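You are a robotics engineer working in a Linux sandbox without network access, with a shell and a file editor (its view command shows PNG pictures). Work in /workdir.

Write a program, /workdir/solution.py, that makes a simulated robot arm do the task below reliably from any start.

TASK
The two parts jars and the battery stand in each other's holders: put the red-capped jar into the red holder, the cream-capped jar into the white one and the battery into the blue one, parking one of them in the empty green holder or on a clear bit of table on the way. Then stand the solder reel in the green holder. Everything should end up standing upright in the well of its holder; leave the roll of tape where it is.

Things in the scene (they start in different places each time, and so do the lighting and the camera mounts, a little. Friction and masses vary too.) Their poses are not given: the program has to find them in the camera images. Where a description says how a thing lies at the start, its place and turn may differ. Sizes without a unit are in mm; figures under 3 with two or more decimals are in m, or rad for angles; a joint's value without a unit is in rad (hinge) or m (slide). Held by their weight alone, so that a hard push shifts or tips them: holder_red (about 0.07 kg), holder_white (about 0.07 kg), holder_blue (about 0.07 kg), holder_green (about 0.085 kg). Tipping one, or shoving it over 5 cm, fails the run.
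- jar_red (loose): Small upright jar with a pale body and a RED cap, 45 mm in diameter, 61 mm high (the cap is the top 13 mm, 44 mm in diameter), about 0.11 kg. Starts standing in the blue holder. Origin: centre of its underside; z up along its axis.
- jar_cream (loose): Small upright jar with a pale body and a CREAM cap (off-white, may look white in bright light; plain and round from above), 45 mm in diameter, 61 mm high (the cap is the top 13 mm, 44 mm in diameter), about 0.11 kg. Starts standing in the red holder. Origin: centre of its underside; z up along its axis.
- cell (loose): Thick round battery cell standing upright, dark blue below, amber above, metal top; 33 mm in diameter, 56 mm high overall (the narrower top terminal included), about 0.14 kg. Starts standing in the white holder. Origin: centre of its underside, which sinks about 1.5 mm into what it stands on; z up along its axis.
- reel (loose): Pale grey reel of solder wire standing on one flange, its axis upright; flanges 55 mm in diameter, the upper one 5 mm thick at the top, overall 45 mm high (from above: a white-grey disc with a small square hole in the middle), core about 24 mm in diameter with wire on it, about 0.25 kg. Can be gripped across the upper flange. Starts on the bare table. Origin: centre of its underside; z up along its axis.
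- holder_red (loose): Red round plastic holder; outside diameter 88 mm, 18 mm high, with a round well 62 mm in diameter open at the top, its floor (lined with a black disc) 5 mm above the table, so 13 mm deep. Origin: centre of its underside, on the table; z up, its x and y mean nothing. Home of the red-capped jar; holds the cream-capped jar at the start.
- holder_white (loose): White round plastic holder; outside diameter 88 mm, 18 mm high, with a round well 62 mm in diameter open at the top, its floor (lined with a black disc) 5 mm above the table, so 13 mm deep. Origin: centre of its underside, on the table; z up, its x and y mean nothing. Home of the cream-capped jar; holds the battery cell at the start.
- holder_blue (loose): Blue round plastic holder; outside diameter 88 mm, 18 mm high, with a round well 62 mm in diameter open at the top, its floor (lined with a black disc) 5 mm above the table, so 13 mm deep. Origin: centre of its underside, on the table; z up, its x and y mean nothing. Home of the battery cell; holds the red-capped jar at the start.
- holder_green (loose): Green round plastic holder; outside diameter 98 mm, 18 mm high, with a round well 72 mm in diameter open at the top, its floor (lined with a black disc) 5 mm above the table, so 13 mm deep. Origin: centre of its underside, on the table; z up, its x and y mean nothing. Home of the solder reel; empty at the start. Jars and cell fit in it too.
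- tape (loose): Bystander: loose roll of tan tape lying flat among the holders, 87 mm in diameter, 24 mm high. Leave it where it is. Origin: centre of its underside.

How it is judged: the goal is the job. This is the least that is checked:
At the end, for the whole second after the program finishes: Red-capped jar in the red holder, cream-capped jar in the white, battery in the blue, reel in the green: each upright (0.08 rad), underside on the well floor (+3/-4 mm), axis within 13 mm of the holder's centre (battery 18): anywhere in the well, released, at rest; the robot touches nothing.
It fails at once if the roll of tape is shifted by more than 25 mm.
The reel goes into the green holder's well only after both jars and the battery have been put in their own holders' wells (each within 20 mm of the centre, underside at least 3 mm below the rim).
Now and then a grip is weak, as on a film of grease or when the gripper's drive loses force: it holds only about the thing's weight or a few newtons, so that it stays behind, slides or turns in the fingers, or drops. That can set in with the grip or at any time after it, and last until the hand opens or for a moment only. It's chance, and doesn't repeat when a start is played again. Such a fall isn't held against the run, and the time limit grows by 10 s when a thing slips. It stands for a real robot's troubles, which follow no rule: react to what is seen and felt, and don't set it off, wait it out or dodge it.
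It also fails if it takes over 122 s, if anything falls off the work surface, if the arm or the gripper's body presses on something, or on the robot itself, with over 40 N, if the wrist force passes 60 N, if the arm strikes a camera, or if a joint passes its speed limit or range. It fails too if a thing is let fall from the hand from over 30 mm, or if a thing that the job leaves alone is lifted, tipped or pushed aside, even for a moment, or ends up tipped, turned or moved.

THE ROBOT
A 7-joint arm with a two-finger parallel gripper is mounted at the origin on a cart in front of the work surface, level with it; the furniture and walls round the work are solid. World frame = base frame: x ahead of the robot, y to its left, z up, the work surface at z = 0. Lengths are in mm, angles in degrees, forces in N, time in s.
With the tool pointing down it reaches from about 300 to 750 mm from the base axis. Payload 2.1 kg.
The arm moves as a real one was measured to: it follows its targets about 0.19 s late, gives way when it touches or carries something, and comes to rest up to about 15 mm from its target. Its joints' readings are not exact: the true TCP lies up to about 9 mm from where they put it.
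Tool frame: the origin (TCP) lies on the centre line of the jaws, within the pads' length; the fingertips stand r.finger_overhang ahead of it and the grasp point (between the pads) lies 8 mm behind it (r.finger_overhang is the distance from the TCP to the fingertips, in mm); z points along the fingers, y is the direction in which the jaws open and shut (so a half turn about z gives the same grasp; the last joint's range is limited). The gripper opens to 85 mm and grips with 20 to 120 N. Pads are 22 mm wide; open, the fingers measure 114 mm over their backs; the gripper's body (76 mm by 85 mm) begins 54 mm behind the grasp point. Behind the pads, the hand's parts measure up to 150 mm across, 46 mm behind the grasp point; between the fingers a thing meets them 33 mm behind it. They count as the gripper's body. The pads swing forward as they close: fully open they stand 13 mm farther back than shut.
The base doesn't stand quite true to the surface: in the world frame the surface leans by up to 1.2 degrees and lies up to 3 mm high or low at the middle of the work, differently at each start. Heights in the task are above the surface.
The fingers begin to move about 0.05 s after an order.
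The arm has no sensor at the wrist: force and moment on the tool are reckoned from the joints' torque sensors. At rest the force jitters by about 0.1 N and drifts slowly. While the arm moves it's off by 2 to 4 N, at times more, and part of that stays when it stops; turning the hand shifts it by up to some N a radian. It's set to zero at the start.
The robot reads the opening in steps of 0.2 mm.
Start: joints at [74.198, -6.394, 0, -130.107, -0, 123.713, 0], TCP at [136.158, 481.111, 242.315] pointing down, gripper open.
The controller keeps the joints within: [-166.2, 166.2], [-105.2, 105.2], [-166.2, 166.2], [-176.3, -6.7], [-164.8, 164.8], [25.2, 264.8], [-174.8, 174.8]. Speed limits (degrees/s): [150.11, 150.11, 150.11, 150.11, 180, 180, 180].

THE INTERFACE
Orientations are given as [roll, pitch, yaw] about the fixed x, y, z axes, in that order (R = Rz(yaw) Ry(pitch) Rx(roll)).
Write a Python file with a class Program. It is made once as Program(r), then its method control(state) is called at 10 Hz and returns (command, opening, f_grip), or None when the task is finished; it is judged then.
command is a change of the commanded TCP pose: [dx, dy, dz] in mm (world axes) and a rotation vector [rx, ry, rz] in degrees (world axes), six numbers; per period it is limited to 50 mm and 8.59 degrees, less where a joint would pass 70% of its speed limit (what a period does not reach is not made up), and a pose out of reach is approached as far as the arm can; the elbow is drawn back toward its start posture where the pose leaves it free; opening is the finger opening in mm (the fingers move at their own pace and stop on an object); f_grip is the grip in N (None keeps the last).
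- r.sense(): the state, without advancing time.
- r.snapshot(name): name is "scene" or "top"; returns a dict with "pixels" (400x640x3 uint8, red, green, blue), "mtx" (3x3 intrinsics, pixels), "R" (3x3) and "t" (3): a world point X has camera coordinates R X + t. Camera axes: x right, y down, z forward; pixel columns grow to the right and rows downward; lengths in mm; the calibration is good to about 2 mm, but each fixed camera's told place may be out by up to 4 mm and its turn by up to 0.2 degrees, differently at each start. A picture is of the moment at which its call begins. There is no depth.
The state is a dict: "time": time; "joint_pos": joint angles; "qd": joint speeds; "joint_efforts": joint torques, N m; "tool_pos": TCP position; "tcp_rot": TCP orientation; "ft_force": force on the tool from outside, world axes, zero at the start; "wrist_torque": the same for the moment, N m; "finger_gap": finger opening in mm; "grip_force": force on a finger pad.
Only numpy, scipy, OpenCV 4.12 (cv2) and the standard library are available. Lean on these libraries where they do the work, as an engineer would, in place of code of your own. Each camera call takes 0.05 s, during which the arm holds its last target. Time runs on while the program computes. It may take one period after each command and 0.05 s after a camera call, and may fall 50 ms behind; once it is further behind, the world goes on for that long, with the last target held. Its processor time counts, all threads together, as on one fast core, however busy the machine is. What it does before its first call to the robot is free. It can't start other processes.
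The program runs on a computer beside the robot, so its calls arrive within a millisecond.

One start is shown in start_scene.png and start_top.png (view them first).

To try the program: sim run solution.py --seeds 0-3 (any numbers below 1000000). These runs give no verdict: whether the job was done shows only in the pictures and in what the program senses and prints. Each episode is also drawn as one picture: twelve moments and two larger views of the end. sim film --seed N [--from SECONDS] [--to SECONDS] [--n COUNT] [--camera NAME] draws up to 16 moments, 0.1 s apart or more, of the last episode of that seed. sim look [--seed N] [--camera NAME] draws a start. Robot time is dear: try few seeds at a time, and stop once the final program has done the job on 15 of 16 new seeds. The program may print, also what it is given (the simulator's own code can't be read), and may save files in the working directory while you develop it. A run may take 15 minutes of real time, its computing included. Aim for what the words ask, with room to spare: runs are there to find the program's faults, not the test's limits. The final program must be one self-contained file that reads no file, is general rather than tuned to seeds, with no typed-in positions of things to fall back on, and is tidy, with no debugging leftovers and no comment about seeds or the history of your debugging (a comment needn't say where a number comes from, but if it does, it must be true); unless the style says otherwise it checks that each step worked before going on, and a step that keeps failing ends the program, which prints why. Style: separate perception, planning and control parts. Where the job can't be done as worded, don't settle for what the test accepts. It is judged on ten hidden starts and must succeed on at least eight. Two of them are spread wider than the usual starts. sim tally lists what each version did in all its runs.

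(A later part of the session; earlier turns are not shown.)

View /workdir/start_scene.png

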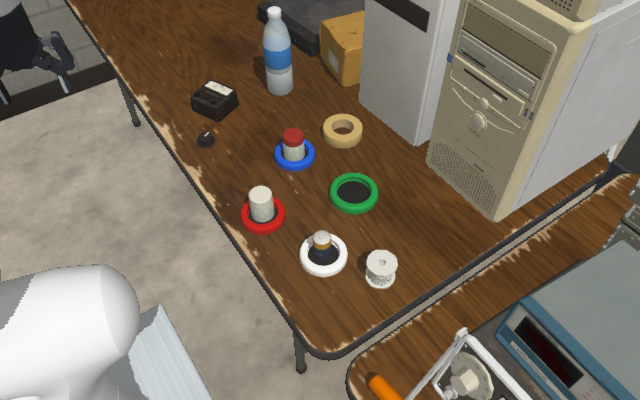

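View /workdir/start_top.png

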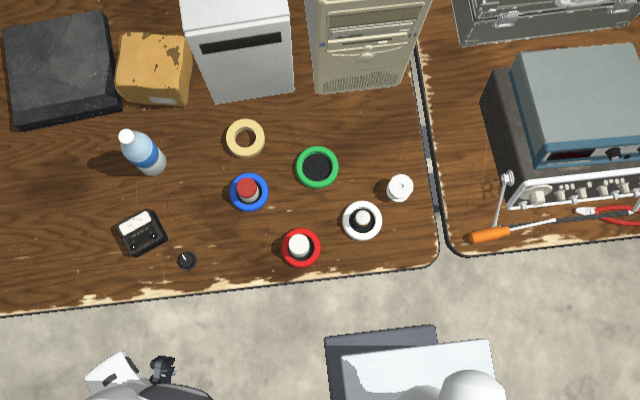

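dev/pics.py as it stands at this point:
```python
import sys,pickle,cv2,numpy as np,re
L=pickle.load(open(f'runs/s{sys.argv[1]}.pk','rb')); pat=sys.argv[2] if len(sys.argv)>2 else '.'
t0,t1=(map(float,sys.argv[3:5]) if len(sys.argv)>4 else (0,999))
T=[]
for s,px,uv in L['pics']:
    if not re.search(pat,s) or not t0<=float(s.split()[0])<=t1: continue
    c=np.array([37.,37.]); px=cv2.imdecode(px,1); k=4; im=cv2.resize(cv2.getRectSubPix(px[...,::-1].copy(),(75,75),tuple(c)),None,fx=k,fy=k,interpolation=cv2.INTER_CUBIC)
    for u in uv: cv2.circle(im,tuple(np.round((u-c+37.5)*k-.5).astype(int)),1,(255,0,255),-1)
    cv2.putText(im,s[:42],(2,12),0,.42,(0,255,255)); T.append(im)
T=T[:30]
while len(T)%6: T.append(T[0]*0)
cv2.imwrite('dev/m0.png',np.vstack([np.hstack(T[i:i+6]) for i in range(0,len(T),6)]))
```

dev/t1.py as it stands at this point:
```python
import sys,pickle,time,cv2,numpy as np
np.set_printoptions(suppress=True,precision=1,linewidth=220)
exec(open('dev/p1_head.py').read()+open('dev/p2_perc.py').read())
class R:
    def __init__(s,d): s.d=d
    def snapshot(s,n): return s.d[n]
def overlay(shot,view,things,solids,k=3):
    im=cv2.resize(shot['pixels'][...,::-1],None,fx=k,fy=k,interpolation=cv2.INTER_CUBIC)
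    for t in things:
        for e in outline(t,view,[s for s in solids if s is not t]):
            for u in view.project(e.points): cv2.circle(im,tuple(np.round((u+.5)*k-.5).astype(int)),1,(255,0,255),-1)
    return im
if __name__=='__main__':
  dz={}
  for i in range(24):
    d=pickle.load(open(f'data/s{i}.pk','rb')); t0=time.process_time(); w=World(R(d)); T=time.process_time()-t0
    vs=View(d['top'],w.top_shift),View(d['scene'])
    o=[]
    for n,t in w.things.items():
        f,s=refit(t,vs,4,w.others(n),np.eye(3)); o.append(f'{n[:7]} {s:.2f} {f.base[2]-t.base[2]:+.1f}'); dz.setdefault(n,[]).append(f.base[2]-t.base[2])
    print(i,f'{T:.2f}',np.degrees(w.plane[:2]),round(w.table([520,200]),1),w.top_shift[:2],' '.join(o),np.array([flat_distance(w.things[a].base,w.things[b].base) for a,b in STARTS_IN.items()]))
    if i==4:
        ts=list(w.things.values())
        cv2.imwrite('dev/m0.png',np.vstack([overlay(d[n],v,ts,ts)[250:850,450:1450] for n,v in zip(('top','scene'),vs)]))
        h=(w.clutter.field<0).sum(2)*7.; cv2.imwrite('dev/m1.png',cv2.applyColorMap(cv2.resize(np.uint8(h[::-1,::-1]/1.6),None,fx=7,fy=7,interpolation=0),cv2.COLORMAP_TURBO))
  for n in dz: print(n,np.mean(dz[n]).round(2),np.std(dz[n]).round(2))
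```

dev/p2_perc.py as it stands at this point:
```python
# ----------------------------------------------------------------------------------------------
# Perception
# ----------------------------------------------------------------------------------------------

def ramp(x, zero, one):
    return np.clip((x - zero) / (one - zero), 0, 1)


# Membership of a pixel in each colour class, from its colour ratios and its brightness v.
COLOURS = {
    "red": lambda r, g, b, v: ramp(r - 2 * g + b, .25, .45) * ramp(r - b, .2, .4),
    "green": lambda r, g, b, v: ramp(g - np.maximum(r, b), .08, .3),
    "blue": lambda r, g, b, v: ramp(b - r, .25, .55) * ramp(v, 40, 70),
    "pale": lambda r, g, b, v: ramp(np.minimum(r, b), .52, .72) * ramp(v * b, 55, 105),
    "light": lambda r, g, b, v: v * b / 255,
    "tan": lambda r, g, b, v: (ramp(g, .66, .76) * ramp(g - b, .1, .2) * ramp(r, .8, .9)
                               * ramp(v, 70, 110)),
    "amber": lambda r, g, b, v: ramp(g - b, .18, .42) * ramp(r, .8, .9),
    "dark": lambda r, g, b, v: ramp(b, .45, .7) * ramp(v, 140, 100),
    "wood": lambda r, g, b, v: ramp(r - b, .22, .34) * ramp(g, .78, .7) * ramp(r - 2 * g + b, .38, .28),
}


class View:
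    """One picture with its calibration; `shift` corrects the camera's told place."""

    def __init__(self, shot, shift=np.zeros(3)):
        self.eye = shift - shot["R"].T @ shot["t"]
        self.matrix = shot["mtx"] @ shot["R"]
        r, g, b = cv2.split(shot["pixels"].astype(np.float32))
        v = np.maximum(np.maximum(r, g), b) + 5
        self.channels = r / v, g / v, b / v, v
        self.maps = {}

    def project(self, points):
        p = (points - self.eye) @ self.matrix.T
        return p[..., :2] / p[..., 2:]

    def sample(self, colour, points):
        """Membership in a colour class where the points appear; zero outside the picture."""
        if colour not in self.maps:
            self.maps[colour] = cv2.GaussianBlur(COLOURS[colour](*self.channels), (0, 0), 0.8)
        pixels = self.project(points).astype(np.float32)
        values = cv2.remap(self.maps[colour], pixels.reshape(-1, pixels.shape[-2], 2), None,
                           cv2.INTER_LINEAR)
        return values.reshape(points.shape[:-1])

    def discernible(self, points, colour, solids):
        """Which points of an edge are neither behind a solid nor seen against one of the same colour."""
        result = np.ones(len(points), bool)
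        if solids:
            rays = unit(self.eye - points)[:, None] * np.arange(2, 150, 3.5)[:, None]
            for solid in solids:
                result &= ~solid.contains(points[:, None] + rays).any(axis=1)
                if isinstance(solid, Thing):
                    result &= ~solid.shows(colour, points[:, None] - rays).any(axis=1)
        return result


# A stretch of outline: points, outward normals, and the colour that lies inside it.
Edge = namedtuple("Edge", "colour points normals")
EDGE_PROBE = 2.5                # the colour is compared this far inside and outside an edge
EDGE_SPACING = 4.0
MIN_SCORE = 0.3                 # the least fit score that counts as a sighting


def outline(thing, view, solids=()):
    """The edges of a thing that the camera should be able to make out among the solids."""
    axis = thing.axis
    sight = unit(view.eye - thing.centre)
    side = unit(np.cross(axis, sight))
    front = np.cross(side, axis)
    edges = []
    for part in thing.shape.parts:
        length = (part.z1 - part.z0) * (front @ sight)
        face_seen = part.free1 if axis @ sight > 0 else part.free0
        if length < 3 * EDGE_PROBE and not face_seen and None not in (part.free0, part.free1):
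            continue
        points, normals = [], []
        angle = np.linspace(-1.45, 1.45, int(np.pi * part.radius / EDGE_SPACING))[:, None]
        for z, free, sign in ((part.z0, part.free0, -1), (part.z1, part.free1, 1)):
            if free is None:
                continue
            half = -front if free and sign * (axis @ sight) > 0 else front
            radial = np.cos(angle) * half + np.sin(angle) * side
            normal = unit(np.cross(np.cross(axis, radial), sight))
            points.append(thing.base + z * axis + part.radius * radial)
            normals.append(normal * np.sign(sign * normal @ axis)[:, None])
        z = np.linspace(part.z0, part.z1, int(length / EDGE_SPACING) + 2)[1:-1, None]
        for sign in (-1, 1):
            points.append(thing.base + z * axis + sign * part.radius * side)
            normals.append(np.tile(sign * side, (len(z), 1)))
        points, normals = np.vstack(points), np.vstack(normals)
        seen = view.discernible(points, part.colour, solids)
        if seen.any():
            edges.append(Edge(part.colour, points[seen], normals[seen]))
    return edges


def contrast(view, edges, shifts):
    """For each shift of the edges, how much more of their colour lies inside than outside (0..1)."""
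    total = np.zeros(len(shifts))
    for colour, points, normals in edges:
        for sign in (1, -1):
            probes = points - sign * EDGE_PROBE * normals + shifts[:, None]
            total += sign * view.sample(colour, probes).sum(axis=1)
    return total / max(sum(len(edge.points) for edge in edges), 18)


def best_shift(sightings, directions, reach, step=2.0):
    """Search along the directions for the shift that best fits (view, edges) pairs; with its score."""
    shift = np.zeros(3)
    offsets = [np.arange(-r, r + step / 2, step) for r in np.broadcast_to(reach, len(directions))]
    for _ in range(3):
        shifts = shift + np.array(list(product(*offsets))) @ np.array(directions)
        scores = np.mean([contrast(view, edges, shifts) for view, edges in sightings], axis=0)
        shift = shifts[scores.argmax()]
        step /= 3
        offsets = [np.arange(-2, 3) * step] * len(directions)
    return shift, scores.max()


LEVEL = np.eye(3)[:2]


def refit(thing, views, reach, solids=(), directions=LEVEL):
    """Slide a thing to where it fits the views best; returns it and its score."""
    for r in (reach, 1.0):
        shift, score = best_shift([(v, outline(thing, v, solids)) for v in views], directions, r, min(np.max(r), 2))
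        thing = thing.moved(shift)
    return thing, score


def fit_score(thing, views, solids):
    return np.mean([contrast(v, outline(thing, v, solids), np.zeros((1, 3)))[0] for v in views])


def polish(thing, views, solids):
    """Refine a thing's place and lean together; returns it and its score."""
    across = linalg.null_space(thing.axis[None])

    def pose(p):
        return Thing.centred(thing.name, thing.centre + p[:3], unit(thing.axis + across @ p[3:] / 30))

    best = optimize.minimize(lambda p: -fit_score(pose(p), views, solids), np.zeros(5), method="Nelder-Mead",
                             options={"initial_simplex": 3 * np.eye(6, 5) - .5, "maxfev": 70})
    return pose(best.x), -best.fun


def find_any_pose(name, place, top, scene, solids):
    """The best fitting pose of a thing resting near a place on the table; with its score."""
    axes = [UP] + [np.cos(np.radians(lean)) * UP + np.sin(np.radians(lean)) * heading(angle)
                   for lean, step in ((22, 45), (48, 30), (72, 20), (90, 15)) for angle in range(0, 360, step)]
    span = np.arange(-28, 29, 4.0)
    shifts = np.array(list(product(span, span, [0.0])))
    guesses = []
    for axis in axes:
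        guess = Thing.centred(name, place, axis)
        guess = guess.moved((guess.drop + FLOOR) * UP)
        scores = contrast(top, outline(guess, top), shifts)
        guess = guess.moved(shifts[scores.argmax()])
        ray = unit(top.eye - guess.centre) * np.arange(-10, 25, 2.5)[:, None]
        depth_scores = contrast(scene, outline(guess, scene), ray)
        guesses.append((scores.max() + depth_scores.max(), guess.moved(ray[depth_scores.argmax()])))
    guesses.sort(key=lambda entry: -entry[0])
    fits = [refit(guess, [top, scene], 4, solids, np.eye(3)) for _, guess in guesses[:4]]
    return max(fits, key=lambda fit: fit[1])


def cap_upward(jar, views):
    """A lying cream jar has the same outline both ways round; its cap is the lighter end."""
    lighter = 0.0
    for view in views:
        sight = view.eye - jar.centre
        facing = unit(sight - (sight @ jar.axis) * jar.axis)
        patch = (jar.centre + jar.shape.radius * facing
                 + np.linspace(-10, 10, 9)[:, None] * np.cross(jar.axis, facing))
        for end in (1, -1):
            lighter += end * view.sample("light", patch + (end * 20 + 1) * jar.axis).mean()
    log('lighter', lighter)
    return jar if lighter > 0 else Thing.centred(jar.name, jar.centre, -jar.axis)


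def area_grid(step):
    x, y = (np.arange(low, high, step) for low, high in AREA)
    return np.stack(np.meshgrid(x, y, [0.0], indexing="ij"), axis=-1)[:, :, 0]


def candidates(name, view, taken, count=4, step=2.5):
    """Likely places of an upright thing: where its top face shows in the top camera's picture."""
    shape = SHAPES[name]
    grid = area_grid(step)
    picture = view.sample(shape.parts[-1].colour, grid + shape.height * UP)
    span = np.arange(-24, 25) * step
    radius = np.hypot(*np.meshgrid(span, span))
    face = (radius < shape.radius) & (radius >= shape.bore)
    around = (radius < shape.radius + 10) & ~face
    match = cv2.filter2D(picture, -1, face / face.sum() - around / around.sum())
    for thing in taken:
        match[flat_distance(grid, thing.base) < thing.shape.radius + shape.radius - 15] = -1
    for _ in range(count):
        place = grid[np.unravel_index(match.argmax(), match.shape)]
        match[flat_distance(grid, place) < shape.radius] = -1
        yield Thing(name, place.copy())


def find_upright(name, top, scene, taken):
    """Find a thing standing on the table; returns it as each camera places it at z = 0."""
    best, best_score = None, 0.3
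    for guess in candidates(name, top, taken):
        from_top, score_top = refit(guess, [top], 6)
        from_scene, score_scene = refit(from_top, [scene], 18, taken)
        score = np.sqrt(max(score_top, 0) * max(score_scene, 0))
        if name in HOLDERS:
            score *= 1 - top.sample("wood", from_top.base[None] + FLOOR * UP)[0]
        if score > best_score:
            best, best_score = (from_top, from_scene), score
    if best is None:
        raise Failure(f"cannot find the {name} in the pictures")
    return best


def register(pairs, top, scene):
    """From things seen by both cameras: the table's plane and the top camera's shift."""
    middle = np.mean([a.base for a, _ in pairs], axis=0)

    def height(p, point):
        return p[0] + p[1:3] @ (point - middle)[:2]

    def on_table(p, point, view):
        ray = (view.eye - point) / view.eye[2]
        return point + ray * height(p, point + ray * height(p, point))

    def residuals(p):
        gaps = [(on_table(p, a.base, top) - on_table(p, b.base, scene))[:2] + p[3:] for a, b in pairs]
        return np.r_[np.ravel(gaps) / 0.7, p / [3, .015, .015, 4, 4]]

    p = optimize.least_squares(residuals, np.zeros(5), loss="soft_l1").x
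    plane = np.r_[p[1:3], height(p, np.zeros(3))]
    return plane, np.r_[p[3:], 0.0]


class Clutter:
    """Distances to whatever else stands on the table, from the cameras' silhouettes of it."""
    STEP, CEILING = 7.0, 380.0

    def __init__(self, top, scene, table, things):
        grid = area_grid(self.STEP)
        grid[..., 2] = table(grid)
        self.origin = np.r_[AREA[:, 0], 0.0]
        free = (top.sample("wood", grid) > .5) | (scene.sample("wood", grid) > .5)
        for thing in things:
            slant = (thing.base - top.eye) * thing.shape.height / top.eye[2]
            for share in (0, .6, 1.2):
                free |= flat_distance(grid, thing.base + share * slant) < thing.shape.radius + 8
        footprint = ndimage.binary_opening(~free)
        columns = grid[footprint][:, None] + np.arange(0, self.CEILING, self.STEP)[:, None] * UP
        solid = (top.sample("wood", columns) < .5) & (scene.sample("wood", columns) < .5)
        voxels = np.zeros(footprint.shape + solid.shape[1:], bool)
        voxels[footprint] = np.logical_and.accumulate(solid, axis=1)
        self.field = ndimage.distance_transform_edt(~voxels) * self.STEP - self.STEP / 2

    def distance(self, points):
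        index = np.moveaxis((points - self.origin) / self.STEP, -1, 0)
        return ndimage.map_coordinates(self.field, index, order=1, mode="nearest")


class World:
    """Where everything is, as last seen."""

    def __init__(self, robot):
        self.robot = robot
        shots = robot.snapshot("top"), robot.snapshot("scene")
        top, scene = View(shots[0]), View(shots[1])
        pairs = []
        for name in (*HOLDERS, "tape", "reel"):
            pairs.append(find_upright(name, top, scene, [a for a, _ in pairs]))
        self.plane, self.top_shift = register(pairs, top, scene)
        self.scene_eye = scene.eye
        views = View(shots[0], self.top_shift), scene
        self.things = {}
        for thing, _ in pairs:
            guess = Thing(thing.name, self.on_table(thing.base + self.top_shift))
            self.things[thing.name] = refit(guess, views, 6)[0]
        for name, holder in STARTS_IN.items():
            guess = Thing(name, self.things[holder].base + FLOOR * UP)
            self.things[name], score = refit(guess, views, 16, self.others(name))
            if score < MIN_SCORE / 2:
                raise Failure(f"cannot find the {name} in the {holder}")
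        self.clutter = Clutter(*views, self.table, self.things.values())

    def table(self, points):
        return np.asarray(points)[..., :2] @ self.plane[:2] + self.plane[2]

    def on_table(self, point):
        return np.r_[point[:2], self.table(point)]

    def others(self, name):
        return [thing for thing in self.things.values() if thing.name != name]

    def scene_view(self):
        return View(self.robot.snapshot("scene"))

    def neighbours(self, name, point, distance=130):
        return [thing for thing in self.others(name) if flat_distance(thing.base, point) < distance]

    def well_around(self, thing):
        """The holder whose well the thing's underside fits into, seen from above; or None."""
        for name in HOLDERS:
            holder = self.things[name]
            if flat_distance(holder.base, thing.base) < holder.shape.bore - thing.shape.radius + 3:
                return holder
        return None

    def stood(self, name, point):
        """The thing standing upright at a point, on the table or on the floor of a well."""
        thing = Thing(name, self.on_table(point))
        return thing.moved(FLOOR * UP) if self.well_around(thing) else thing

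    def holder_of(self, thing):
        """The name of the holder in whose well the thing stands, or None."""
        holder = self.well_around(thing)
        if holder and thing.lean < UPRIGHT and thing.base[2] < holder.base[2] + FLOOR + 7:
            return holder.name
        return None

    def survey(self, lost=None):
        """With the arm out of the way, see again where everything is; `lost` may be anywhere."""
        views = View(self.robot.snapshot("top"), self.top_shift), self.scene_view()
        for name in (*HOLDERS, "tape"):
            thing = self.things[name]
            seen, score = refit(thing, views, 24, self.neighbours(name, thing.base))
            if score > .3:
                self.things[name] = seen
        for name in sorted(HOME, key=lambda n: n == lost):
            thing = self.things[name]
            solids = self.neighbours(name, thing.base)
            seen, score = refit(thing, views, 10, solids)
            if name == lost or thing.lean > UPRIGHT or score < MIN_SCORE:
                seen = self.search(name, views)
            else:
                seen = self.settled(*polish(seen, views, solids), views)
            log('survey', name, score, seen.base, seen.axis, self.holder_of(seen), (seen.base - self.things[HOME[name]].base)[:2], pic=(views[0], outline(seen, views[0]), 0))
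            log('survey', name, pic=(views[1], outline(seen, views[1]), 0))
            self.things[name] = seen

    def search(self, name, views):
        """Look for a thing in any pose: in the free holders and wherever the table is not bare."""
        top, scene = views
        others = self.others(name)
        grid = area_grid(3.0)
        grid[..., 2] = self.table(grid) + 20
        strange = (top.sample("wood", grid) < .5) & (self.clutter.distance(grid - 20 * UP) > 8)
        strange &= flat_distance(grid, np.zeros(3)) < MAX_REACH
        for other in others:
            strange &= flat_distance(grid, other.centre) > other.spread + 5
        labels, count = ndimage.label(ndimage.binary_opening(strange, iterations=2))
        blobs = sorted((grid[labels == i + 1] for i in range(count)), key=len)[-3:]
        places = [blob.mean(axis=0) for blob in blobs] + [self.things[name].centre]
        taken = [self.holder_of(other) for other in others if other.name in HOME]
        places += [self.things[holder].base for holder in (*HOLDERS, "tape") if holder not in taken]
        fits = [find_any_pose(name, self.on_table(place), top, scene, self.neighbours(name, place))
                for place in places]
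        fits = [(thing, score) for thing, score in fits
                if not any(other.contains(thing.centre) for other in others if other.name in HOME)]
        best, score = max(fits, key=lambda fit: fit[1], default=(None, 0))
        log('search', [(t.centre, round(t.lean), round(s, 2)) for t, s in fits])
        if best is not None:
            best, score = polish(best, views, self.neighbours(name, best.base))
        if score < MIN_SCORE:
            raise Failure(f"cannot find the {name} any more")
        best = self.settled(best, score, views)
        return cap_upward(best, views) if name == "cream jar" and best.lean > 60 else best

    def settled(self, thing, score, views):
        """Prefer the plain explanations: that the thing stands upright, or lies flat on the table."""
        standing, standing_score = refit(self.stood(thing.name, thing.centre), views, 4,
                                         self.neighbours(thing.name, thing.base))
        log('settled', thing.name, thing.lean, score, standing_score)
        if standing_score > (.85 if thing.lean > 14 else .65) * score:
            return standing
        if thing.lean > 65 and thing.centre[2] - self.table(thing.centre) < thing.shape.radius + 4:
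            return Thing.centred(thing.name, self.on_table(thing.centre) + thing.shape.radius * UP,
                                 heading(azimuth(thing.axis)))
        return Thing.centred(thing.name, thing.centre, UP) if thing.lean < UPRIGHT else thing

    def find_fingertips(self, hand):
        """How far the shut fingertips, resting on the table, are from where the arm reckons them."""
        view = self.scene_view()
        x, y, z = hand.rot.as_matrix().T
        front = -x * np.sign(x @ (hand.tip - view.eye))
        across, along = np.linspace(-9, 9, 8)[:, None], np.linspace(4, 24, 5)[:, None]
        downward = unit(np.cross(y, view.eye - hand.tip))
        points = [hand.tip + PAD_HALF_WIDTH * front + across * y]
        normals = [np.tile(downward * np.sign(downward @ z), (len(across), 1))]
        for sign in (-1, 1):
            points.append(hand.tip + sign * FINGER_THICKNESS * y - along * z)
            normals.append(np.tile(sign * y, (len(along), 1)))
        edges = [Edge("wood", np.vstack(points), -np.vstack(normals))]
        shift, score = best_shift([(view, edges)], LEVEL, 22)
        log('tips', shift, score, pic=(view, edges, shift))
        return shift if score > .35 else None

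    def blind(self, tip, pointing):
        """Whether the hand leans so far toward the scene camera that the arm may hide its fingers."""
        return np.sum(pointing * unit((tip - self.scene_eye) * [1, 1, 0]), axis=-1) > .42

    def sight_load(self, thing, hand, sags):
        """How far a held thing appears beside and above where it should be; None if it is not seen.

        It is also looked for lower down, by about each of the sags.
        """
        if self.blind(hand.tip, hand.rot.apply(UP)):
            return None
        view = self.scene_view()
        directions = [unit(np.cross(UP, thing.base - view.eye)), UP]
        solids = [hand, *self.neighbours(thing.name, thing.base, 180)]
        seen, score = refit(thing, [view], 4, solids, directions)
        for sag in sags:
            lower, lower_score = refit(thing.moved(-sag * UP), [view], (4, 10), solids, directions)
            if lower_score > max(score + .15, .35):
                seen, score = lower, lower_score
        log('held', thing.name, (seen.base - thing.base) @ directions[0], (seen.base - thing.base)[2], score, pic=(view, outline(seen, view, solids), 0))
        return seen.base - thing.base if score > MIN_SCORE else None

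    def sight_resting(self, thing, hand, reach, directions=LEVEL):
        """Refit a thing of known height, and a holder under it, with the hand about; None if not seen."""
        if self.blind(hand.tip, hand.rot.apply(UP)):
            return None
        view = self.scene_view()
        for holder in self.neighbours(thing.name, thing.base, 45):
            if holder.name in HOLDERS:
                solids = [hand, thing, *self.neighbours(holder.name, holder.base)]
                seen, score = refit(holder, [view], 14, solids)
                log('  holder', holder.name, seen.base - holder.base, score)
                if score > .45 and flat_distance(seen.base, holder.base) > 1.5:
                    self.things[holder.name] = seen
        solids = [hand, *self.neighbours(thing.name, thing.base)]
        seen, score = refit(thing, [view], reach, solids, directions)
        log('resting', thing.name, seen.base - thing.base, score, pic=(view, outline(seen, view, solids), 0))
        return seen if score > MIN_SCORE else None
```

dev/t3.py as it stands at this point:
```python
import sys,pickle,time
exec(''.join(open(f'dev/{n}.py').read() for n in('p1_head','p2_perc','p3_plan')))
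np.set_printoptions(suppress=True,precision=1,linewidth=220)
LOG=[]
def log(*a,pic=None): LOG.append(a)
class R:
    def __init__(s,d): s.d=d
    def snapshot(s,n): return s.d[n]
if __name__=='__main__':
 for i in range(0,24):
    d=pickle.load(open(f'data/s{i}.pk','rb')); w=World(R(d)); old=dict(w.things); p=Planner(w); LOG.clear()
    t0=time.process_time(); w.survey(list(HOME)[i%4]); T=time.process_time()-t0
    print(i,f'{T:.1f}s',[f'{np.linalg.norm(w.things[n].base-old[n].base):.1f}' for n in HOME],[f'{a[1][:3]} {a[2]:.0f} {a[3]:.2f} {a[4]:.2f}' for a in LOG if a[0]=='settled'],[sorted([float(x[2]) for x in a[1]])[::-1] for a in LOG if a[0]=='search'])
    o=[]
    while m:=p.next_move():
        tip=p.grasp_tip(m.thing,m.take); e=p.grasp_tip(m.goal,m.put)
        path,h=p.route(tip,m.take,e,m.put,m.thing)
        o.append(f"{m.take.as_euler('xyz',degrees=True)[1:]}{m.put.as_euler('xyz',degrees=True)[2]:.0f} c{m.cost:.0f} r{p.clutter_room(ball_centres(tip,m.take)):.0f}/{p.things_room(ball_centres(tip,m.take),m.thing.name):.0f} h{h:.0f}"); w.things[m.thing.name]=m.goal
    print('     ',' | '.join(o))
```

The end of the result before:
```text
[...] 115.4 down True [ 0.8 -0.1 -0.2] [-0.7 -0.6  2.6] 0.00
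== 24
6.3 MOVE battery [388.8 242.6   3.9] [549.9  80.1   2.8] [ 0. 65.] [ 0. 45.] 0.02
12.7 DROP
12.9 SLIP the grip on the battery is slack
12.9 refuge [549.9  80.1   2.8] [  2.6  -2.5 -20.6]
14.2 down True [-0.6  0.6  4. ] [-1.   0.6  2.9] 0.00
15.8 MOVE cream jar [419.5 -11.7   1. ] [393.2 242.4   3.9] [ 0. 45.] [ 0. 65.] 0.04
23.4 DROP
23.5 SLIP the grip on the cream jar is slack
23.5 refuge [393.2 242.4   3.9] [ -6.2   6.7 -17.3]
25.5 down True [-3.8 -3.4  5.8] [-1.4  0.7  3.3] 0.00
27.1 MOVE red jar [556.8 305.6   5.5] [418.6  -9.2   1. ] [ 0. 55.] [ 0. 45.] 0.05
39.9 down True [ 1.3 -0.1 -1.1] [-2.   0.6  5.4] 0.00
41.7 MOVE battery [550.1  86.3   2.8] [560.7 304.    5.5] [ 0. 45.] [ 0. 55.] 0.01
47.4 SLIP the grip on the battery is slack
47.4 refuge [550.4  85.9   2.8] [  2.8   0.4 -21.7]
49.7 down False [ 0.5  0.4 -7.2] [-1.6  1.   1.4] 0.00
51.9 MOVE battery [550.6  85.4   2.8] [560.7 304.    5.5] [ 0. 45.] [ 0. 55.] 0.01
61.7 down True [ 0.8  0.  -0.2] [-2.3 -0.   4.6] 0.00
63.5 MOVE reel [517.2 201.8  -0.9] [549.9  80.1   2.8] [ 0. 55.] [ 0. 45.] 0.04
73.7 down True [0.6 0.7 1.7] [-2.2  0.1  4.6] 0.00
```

```bash
cd /workdir; python3 dev/pics.py 23 'red jar' 39.5 54; cp dev/m0.png dev/m1.png; python3 dev/pics.py 21 '(survey|resting) cream' 26 90; awk '$1>26 && $1<90' runs/s21.log | grep -E 'survey cream.*\[|settled cream|gap|contact|MISH|MOVE'; awk '$1>39.9 && $1<54' runs/s23.log | grep -v survey; sim film --seed 21 --from 25.5 --to 86 --n 16 --camera scene
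```

View /workdir/dev/m0.png

View /workdir/dev/m1.png

```text
26.5 MISHAP the cream jar fell out of the fingers
30.1 settled cream jar 47.04 0.62 0.29
30.1 survey cream jar 0.03 [602.5 430.9  38.4] [-0.4 -0.6  0.7] None [12.2 27.9]
30.1 MOVE cream jar [602.5 430.9  38.4] [590.3 403.    6. ] [-10.   58.3] [ 37. 150.] 50.41
37.9 gap 0.00 3.79
37.9 MISHAP the fingers did not close on the cream jar
41.6 settled cream jar 88.74 0.62 0.44
41.6 survey cream jar 0.60 [617.5 443.5  40.7] [-0.5 -0.8  0. ] None [24.5 37.5]
41.6 MOVE cream jar [617.5 443.5  40.7] [593.1 406.    5.9] [-35.   57.9] [ 53.7 -70. ] 166.15
50.8 gap 43.26 61.29
62.1   contact 4.70 [-1.4 -0.8  0. ] 2.28
68.9 settled cream jar 71.95 0.37 0.17
68.9 survey cream jar 0.40 [552.8 375.3  42. ] [0.7 0.6 0.3] None [-39.8 -30.8]
68.9 MOVE cream jar [552.8 375.3  42. ] [432.8 217.6  25.5] [ 0.  41.5] [18. 60.] 12.16
77.6 gap 41.40 59.04
84.2 MISHAP the hand ran into something
84.7   contact 4.98 [1.1 0.4 0. ] 8.76
89.1 settled cream jar 2.40 0.72 0.70
89.1 survey cream jar -0.02 [454.4 251.3   2.9] [0. 0. 1.] None [-138.  -154.7]
89.1 MOVE red jar [525.1 155.8   6.6] [559.8 283.5   6.2] [ 0. 50.] [ 0. 55.] 0.01
40.1    g 43.68 61.41 [-0.1 -1.4 -1.7] 3.00
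40.1 held red jar 0.33 0.67 0.67
40.1 DROP
40.2    g 46.57 0.00 [-1.  -0.4  0.1] 3.67
40.2 held red jar 0.33 -3.44 0.64
40.2 SLIP the grip on the red jar is slack
40.2 refuge [574.4  99.7   7.9] [ 12.7  -0.1 -21.1]
40.9   settled [-3.2 -1.8 -1.1]
40.9 held red jar 3.33 -7.67 0.41
41.9   contact 4.38 [-1.1 -0.1  0. ] 2.66
41.9 down True [-1.1 -0.1  8.8] [-0.3 -0.5  3. ] 0.00
41.9   holder red holder [-0.8 -0.8  0. ] 0.85
41.9 resting red jar [-5.2 -2.6  0. ] 0.47
44.0   settled [-1.5  0.4  1.2]
45.3   contact 5.19 [ 0.1 -0.2  0. ] 1.95
45.3 down True [ 0.1 -0.2  9.7] [-1.9 -1.5  4.2] 0.00
45.3   holder red holder [-0.8 -0.8  0. ] 0.85
45.3 resting red jar [-2.3 -2.8  0. ] 0.48
46.5   settled [ 1.3  0.4 -0.5]
47.5   contact 7.53 [-4.5 -1.   0. ] 8.10
47.5 down True [-4.5 -1.  13. ] [-0.3 -0.1  6.5] 0.00
47.5 MISHAP the red jar does not go into the well
48.6   contact 5.02 [ 0.7 -0.1  0. ] 10.48
50.7   settled [0.1 0.6 2. ]
53.4   settled [-2.8  0.4 -1.4]
53.4 settled cream jar 0.43 0.67 0.66
53.4 search [(array([301.7, 523.6,   1.1]), 90, np.float64(0.09)), (array([493.1, 557.4,  24.3]), 22, np.float64(0.3)), (array([812. , -86.5,  28.4]), 90, np.float64(0.14)), (array([467.9, 418.9,  21.4]), 90, np.float64(0.47)), (array([569.6, 114.8,  57.7]), 22, np.float64(0.14)), (array([468.1, 418.7,  21.5]), 90, np.float64(0.48)), (array([661. ,  -0.6,  19.7]), 90, np.float64(0.08))]
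53.4 settled battery 91.19 0.50 0.08
53.4 settled reel 1.50 0.77 0.77
53.4 search [(array([296.9, 545.8,  10.9]), 90, np.float64(0.08)), (array([486.1, 557.7,  66.6]), 48, np.float64(0.15)), (array([764.3, -71.7,  65.8]), 72, np.float64(0.1)), (array([430.8,  95. ,  25. ]), 22, np.float64(0.01)), (array([583.3, 103.2,  38.2]), 0, np.float64(0.62)), (array([403.1, 109.6,  11.7]), 90, np.float64(0.02)), (array([645.6,  -8.7,  39.5]), 48, np.float64(0.02))]
53.4 settled red jar 1.04 0.62 0.62
53.4 MOVE battery [458.  394.7  20.9] [490.4 172.4  17.8] [15.  64.2] [13.8 60. ] 110.94
picture: /workdir/pics/part_4_21.png
```

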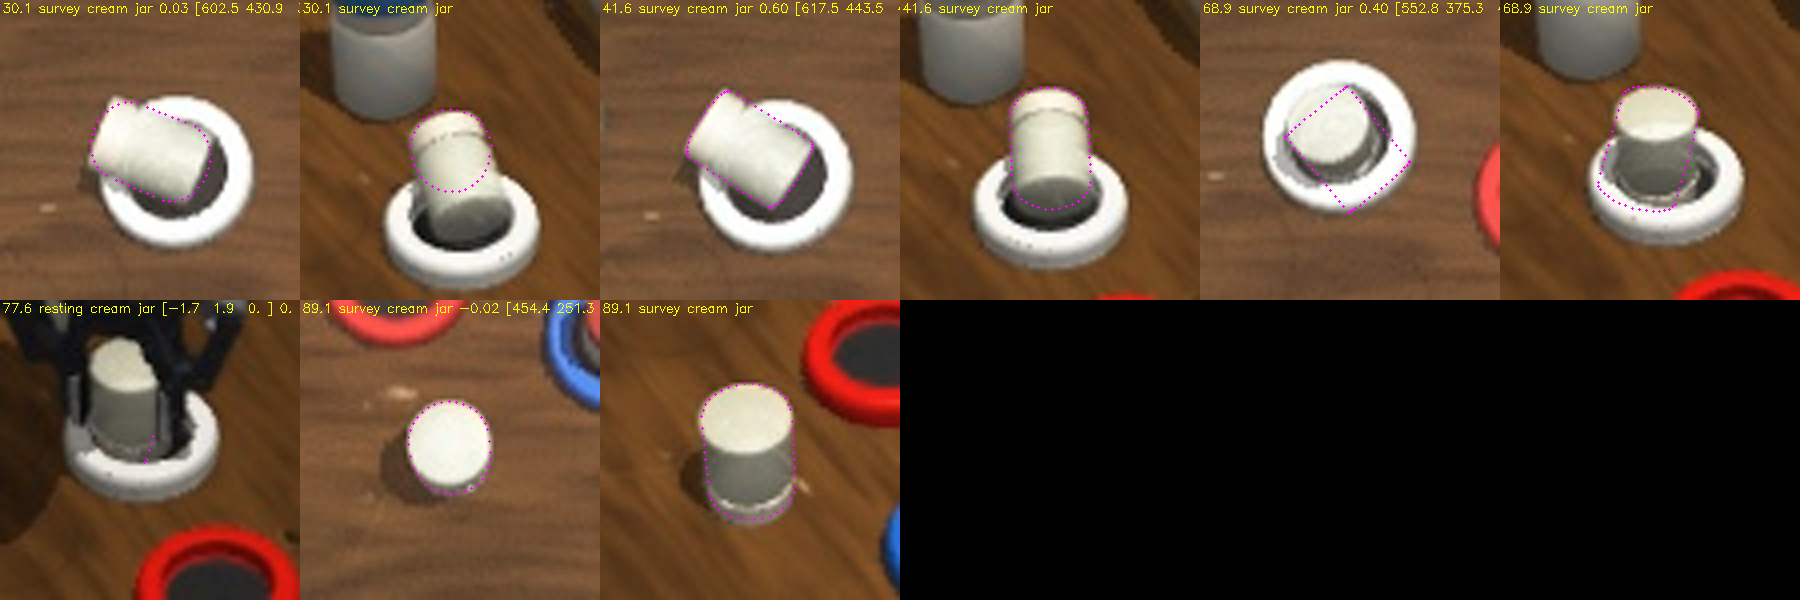

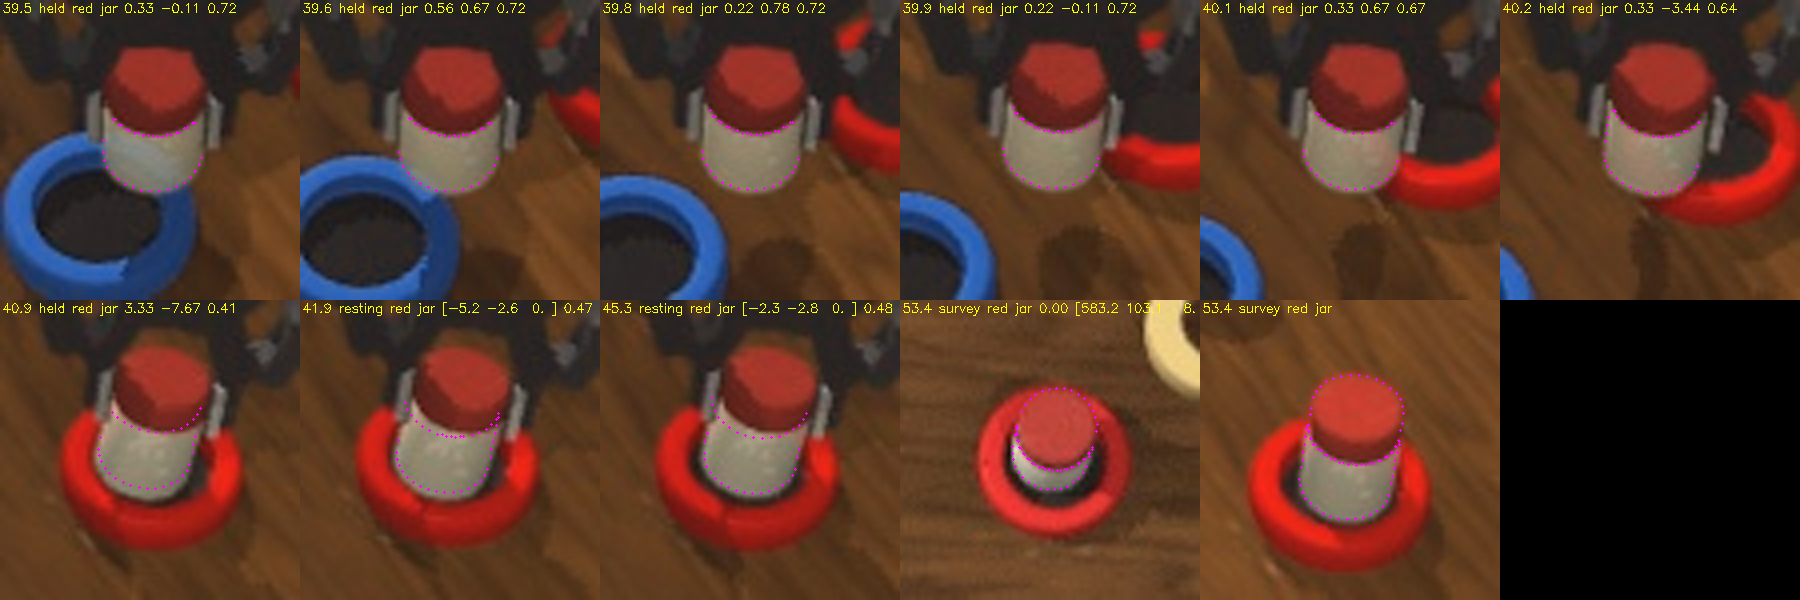

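```bash
cd /workdir; python3 - <<'E'
s=open('dev/p2_perc.py').read()
a=s.index('def fit_score(');b=s.index('def area_grid(')
s=s[:a]+'''def evidence(thing, views, solids):
    """How much of the pictures a pose explains: edge points that fit count for it, others against."""
    total = 0.0
    for view in views:
        edges = outline(thing, view, solids)
        count = sum(len(edge.points) for edge in edges)
        total += contrast(view, edges, np.zeros((1, 3)))[0] * max(count, MIN_POINTS) - .2 * count
    return total


def polish(thing, views, solids):
    """Refine a thing's place and lean together."""
    across = linalg.null_space(thing.axis[None])

    def pose(p):
        return Thing.centred(thing.name, thing.centre + p[:3], unit(thing.axis + across @ p[3:] / 30))

    best = optimize.minimize(lambda p: -evidence(pose(p), views, solids), np.zeros(5), method="Nelder-Mead",
                             options={"initial_simplex": 3 * np.eye(6, 5) - .5, "maxfev": 70})
    return pose(best.x)


def rough_poses(name, place, top, scene):
    """Poses of a thing resting near a place on the table, each with a rough score."""
    span = np.arange(-28, 29, 4.0)
    shifts = np.array(list(product(span, span, [0.0])))
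    for lean, step in ((0, 360), (22, 45), (48, 30), (72, 20), (90, 15)):
        # Only level things can rest on top of a holder or the tape; others reach the table or a floor.
        heights = np.arange(-2, 27 if lean in (0, 90) else 11, 2.5) - FLOOR
        for angle in range(0, 360, step):
            guess = Thing.centred(name, place, np.cos(np.radians(lean)) * UP + np.sin(np.radians(lean)) * heading(angle))
            guess = guess.moved((guess.drop + FLOOR) * UP)
            scores = contrast(top, outline(guess, top), shifts)
            guess = guess.moved(shifts[scores.argmax()])
            ray = unit(top.eye - guess.centre) * heights[:, None]
            height_scores = contrast(scene, outline(guess, scene), ray)
            yield scores.max() + height_scores.max(), guess.moved(ray[height_scores.argmax()])


def cap_upward(jar, views):
    """A lying cream jar has the same outline both ways round; its cap is the lighter end."""
    lighter = 0.0
    for view in views:
        sight = view.eye - jar.centre
        facing = unit(sight - (sight @ jar.axis) * jar.axis)
        angles = np.linspace(-.6, .6, 9)[:, None]
        patch = jar.centre + jar.shape.radius * (np.cos(angles) * facing + np.sin(angles) * np.cross(jar.axis, facing))
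        log('profile', np.array([100 * view.sample("light", patch + z * jar.axis).mean() for z in range(-29, 34, 3)]).round())
        for end in (1, -1):
            lighter += end * view.sample("light", patch + (end * 21 + 1) * jar.axis).mean()
    log('lighter', lighter)
    return jar if lighter > 0 else Thing.centred(jar.name, jar.centre, -jar.axis)


'''+s[b:]
s=s.replace("for edge in edges), 18)","for edge in edges), MIN_POINTS)").replace("EDGE_SPACING = 4.0\n","EDGE_SPACING = 4.0\nMIN_POINTS = 18                 # an outline with fewer points than this scores less\n")
s=s.replace("seen = self.settled(*polish(seen, views, solids), views)","seen = self.settled(polish(seen, views, solids), views)")
a=s.index('        fits = [find_any_pose');b=s.index('        return cap_upward')
s=s[:a]+'''        guesses = [guess for i, place in enumerate(places)
                   if not any(flat_distance(place, earlier) < 10 for earlier in places[:i])
                   for guess in rough_poses(name, self.on_table(place), top, scene)]
        guesses = [guess for _, guess in sorted(guesses, key=lambda entry: -entry[0])
                   if not any(other.contains(guess.centre) for other in others if other.name in HOME)]
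        fits = []
        for guess in guesses[:12]:
            solids = self.neighbours(name, guess.base)
            fit, _ = refit(guess, views, 2, solids, np.eye(3))
            fits.append((evidence(fit, views, solids), fit))
        log('search', [(t.centre, round(t.lean), round(s)) for s, t in fits])
        best = max(fits, key=lambda entry: entry[0])[1]
        solids = self.neighbours(name, best.base)
        best = self.settled(polish(best, views, solids), views)
        if evidence(best, views, solids) < MIN_EVIDENCE:
            raise Failure(f"cannot find the {name} any more")
'''+s[b:]
s=s.replace("def settled(self, thing, score, views):","def settled(self, thing, views):")
a=s.index("        standing, standing_score = refit");b=s.index("            return standing")
s=s[:a]+'''        solids = self.neighbours(thing.name, thing.base)
        standing, _ = refit(self.stood(thing.name, thing.centre), views, 4, solids)
        log('settled', thing.name, thing.lean, evidence(thing, views, solids), evidence(standing, views, solids))
        if evidence(standing, views, solids) > (.8 if thing.lean > 14 else .5) * evidence(thing, views, solids):
'''+s[b:]
s=s.replace("MIN_POINTS = 18","MIN_EVIDENCE = 6.0\nMIN_POINTS = 18")
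open('dev/p2_perc.py','w').write(s)
E
cat > dev/t6.py <<'E'
exec(open('dev/t3.py').read().split("if __name__")[0])
import glob,os
S={}
for i in range(24):
    d=pickle.load(open(f'data/s{i}.pk','rb')); S[int(View(d['scene']).eye[0]*100)]=d
T=[]
for f in sorted(glob.glob('runs/lost_*'),key=os.path.getmtime):
    d,th,lost,pl,ts=pickle.load(open(f,'rb')); key=int(f.split('_')[2])
    if key not in S or key==13323: continue
    w=World(R(S[key])); w.robot=R(d); w.things={k:Thing(k,*v) for k,v in th.items()}; LOG.clear()
    t0=time.process_time()
    try: w.survey(lost)
    except Failure as e: print(f,e); continue
    t=w.things[lost]; print(len(T),f[10:],f'{time.process_time()-t0:.1f}s',t.base,t.axis,[(a[1][:3],round(a[2]),round(a[3]),round(a[4])) for a in LOG if a[0]=='settled']); [print('   ',*a) for a in LOG if a[0] in('lighter','profile')]; col=[]
    for n,v in(('top',View(d['top'],w.top_shift)),('scene',View(d['scene']))):
        c=np.round(v.project(t.centre)); k=3
        im=cv2.resize(cv2.getRectSubPix(d[n]['pixels'][...,::-1].copy(),(64,64),tuple(c)),None,fx=k,fy=k,interpolation=cv2.INTER_CUBIC)
        for e in outline(t,v):
            for u in v.project(e.points): cv2.circle(im,tuple(np.round((u-c+32)*k-.5).astype(int)),1,(255,0,255),-1)
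        u=v.project(t.base+t.axis*t.shape.height); cv2.circle(im,tuple(np.round((u-c+32)*k-.5).astype(int)),3,(0,255,0),-1)
        cv2.putText(im,str(len(T)),(2,12),0,.5,(0,255,255)); col.append(im)
    T.append(np.vstack(col))
while len(T)%9: T.append(T[0]*0)
cv2.imwrite('dev/m0.png',np.vstack([np.hstack(T[i:i+9]) for i in range(0,len(T),9)]))
E
export OMP_NUM_THREADS=1 OPENBLAS_NUM_THREADS=1; python3 dev/t6.py
```

View /workdir/dev/m0.png

```text
0 cre_12333_34.pk 1.1s [586.5 279.    5.4] [0. 0. 1.] [('red', 2, 65, 64), ('bat', 3, 40, 39), ('ree', 1, 49, 49), ('cre', 1, 18, 16)]
1 cre_12849_19.pk 1.2s [631.   79.8   6.2] [0. 0. 1.] [('red', 0, 64, 62), ('bat', 5, 27, 26), ('ree', 2, 51, 50), ('cre', 1, 44, 44)]
2 cre_11806_19.pk 1.1s [631.9  23.1   5.1] [0. 0. 1.] [('red', 1, 73, 73), ('bat', 1, 25, 25), ('ree', 1, 53, 53), ('cre', 2, 48, 48)]
3 bat_12072_28.pk 1.6s [578.8 336.   16.2] [ 0.2 -1.   0. ] [('red', 1, 65, 64), ('cre', 0, 48, 48), ('ree', 1, 52, 51), ('bat', 95, 68, -21)]
4 bat_12072_88.pk 1.6s [453.5 343.7  15.2] [0.4 0.8 0.4] [('red', 2, 51, 48), ('cre', 0, 16, 15), ('ree', 1, 52, 51), ('bat', 66, 35, -13)]
5 bat_12072_110.pk 1.7s [436.3 350.1  15.3] [0.4 0.8 0.4] [('red', 1, 51, 48), ('cre', 2, 15, 15), ('ree', 1, 51, 51), ('bat', 66, 32, -12)]
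6 cre_11806_20.pk 1.1s [634.7  26.2   5.1] [0. 0. 1.] [('red', 1, 73, 73), ('bat', 2, 25, 25), ('ree', 1, 53, 53), ('cre', 3, 53, 52)]
7 cre_11806_38.pk 1.4s [532.2   4.3  21.8] [ 0.8  0.6 -0. ] [('red', 1, 73, 73), ('bat', 2, 26, 25), ('ree', 1, 53, 53), ('cre', 85, 59, 22)]
    profile [44. 78. 89. 90. 90. 87. 82. 80. 78. 79. 80. 81. 81. 81. 82. 82. 82. 82. 82. 78. 62.]
    profile [28. 60. 76. 79. 78. 70. 67. 70. 71. 72. 72. 72. 72. 72. 72. 71. 70. 69. 70. 69. 62.]
    lighter -0.1736142
8 red_10535_30.pk 1.5s [576.1 343.7  22.1] [-0.9  0.4  0. ] [('cre', 3, 54, 52), ('bat', 3, 25, 24), ('ree', 2, 53, 52), ('red', 90, 80, -24)]
9 bat_12072_30.pk 2.1s [575.9 137.5  14. ] [-0.2 -1.   0. ] [('red', 0, 65, 64), ('cre', 1, 48, 48), ('ree', 1, 52, 51), ('bat', 95, 74, -18)]
10 red_10535_88.pk 1.5s [448.5 125.9   5.2] [0. 0. 1.] [('cre', 3, 24, 22), ('bat', 2, 39, 39), ('ree', 2, 53, 52), ('red', 3, 56, 44)]
11 cre_11806_94.pk 1.1s [559.7 155.1  34.2] [ 0.5  0.9 -0.2] [('red', 2, 55, 54), ('bat', 3, 37, 37), ('ree', 1, 53, 53), ('cre', 78, 54, 15)]
    profile [21. 40. 73. 89. 90. 90. 88. 84. 82. 79. 79. 80. 81. 82. 82. 82. 82. 82. 83. 83. 83.]
    profile [21. 35. 55. 71. 78. 79. 76. 71. 68. 69. 71. 72. 73. 73. 73. 74. 74. 74. 73. 73. 72.]
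    lighter -0.03959781
12 cre_11806_114.pk 1.1s [562.4 157.4  23.6] [0.5 0.8 0. ] [('red', 2, 55, 54), ('bat', 1, 37, 37), ('ree', 2, 53, 53), ('cre', 96, 57, 19)]
    profile [59. 78. 82. 83. 83. 82. 82. 82. 81. 81. 80. 79. 79. 81. 82. 85. 89. 90. 90. 80. 48.]
    profile [61. 68. 70. 71. 72. 73. 73. 74. 74. 73. 73. 72. 72. 70. 67. 70. 76. 79. 75. 59. 32.]
    lighter 0.15038246
13 bat_12072_91.pk 1.6s [446.5 346.    3.7] [0. 0. 1.] [('red', 2, 50, 47), ('cre', 1, 16, 15), ('ree', 1, 52, 51), ('bat', 1, 35, 35)]
14 bat_11658_18.pk 1.4s [461.1 393.7  18.1] [0.4 0.9 0.1] [('red', 1, 71, 59), ('cre', 1, 51, 51), ('ree', 1, 48, 48), ('bat', 84, 18, -13)]
15 cre_13677_30.pk 1.4s [607.  443.2  39.2] [-0.4 -0.9  0.1] [('red', 3, 63, 61), ('bat', 0, 40, 40), ('ree', 2, 49, 48), ('cre', 86, 32, 13)]
    profile [23. 34. 65. 87. 90. 90. 90. 89. 87. 86. 84. 84. 84. 84. 83. 83. 83. 83. 83. 83. 83.]
    profile [17. 30. 52. 71. 81. 83. 82. 79. 74. 72. 73. 75. 77. 78. 78. 79. 79. 79. 79. 79. 79.]
    lighter 0.041419327
16 cre_13677_42.pk 1.3s [617.2 444.6  40.7] [-0.5 -0.9 -0. ] [('red', 3, 62, 61), ('bat', 4, 40, 40), ('ree', 2, 49, 48), ('cre', 91, 32, 17)]
    profile [24. 43. 76. 89. 90. 90. 90. 89. 88. 87. 86. 85. 85. 84. 84. 84. 84. 84. 84. 84. 83.]
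    profile [17. 30. 54. 74. 83. 84. 82. 76. 73. 74. 77. 78. 80. 81. 81. 81. 80. 80. 81. 81. 81.]
    lighter 0.0067492127
17 red_11658_53.pk 2.7s [583.1 102.9   8. ] [0. 0. 1.] [('cre', 2, 27, 25), ('bat', 79, 20, -13), ('ree', 1, 48, 48), ('red', 2, 52, 51)]
18 cre_13677_69.pk 1.3s [550.3 380.2  54.1] [ 0.8  0.6 -0. ] [('red', 3, 62, 61), ('bat', 0, 40, 40), ('ree', 2, 49, 48), ('cre', 89, 8, 0)]
    profile [90. 89. 88. 88. 90. 90. 90. 90. 89. 88. 87. 84. 74. 55. 40. 37. 43. 57. 80. 95. 98.]
    profile [21. 38. 57. 70. 75. 77. 79. 80. 81. 81. 81. 79. 77. 75. 71. 63. 52. 43. 38. 37. 36.]
    lighter -0.5756005
19 cre_13677_89.pk 1.5s [454.2 251.2   2.9] [0. 0. 1.] [('red', 3, 63, 61), ('bat', 1, 40, 40), ('ree', 2, 49, 48), ('cre', 3, 46, 43)]
20 bat_11658_78.pk 1.8s [491.4 173.3  17.8] [0.5 0.9 0. ] [('red', 1, 52, 51), ('cre', 1, 26, 25), ('ree', 1, 48, 48), ('bat', 89, 45, -13)]
21 bat_11297_73.pk 1.7s [471.4 238.   -1.6] [0. 0. 1.] [('red', 3, 51, 48), ('cre', 2, 26, 24), ('ree', 2, 50, 49), ('bat', 3, 50, 46)]
22 bat_11658_102.pk 1.5s [416.   93.1   5.8] [0. 0. 1.] [('red', 1, 51, 50), ('cre', 2, 26, 25), ('ree', 2, 48, 48), ('bat', 5, 38, 37)]
```

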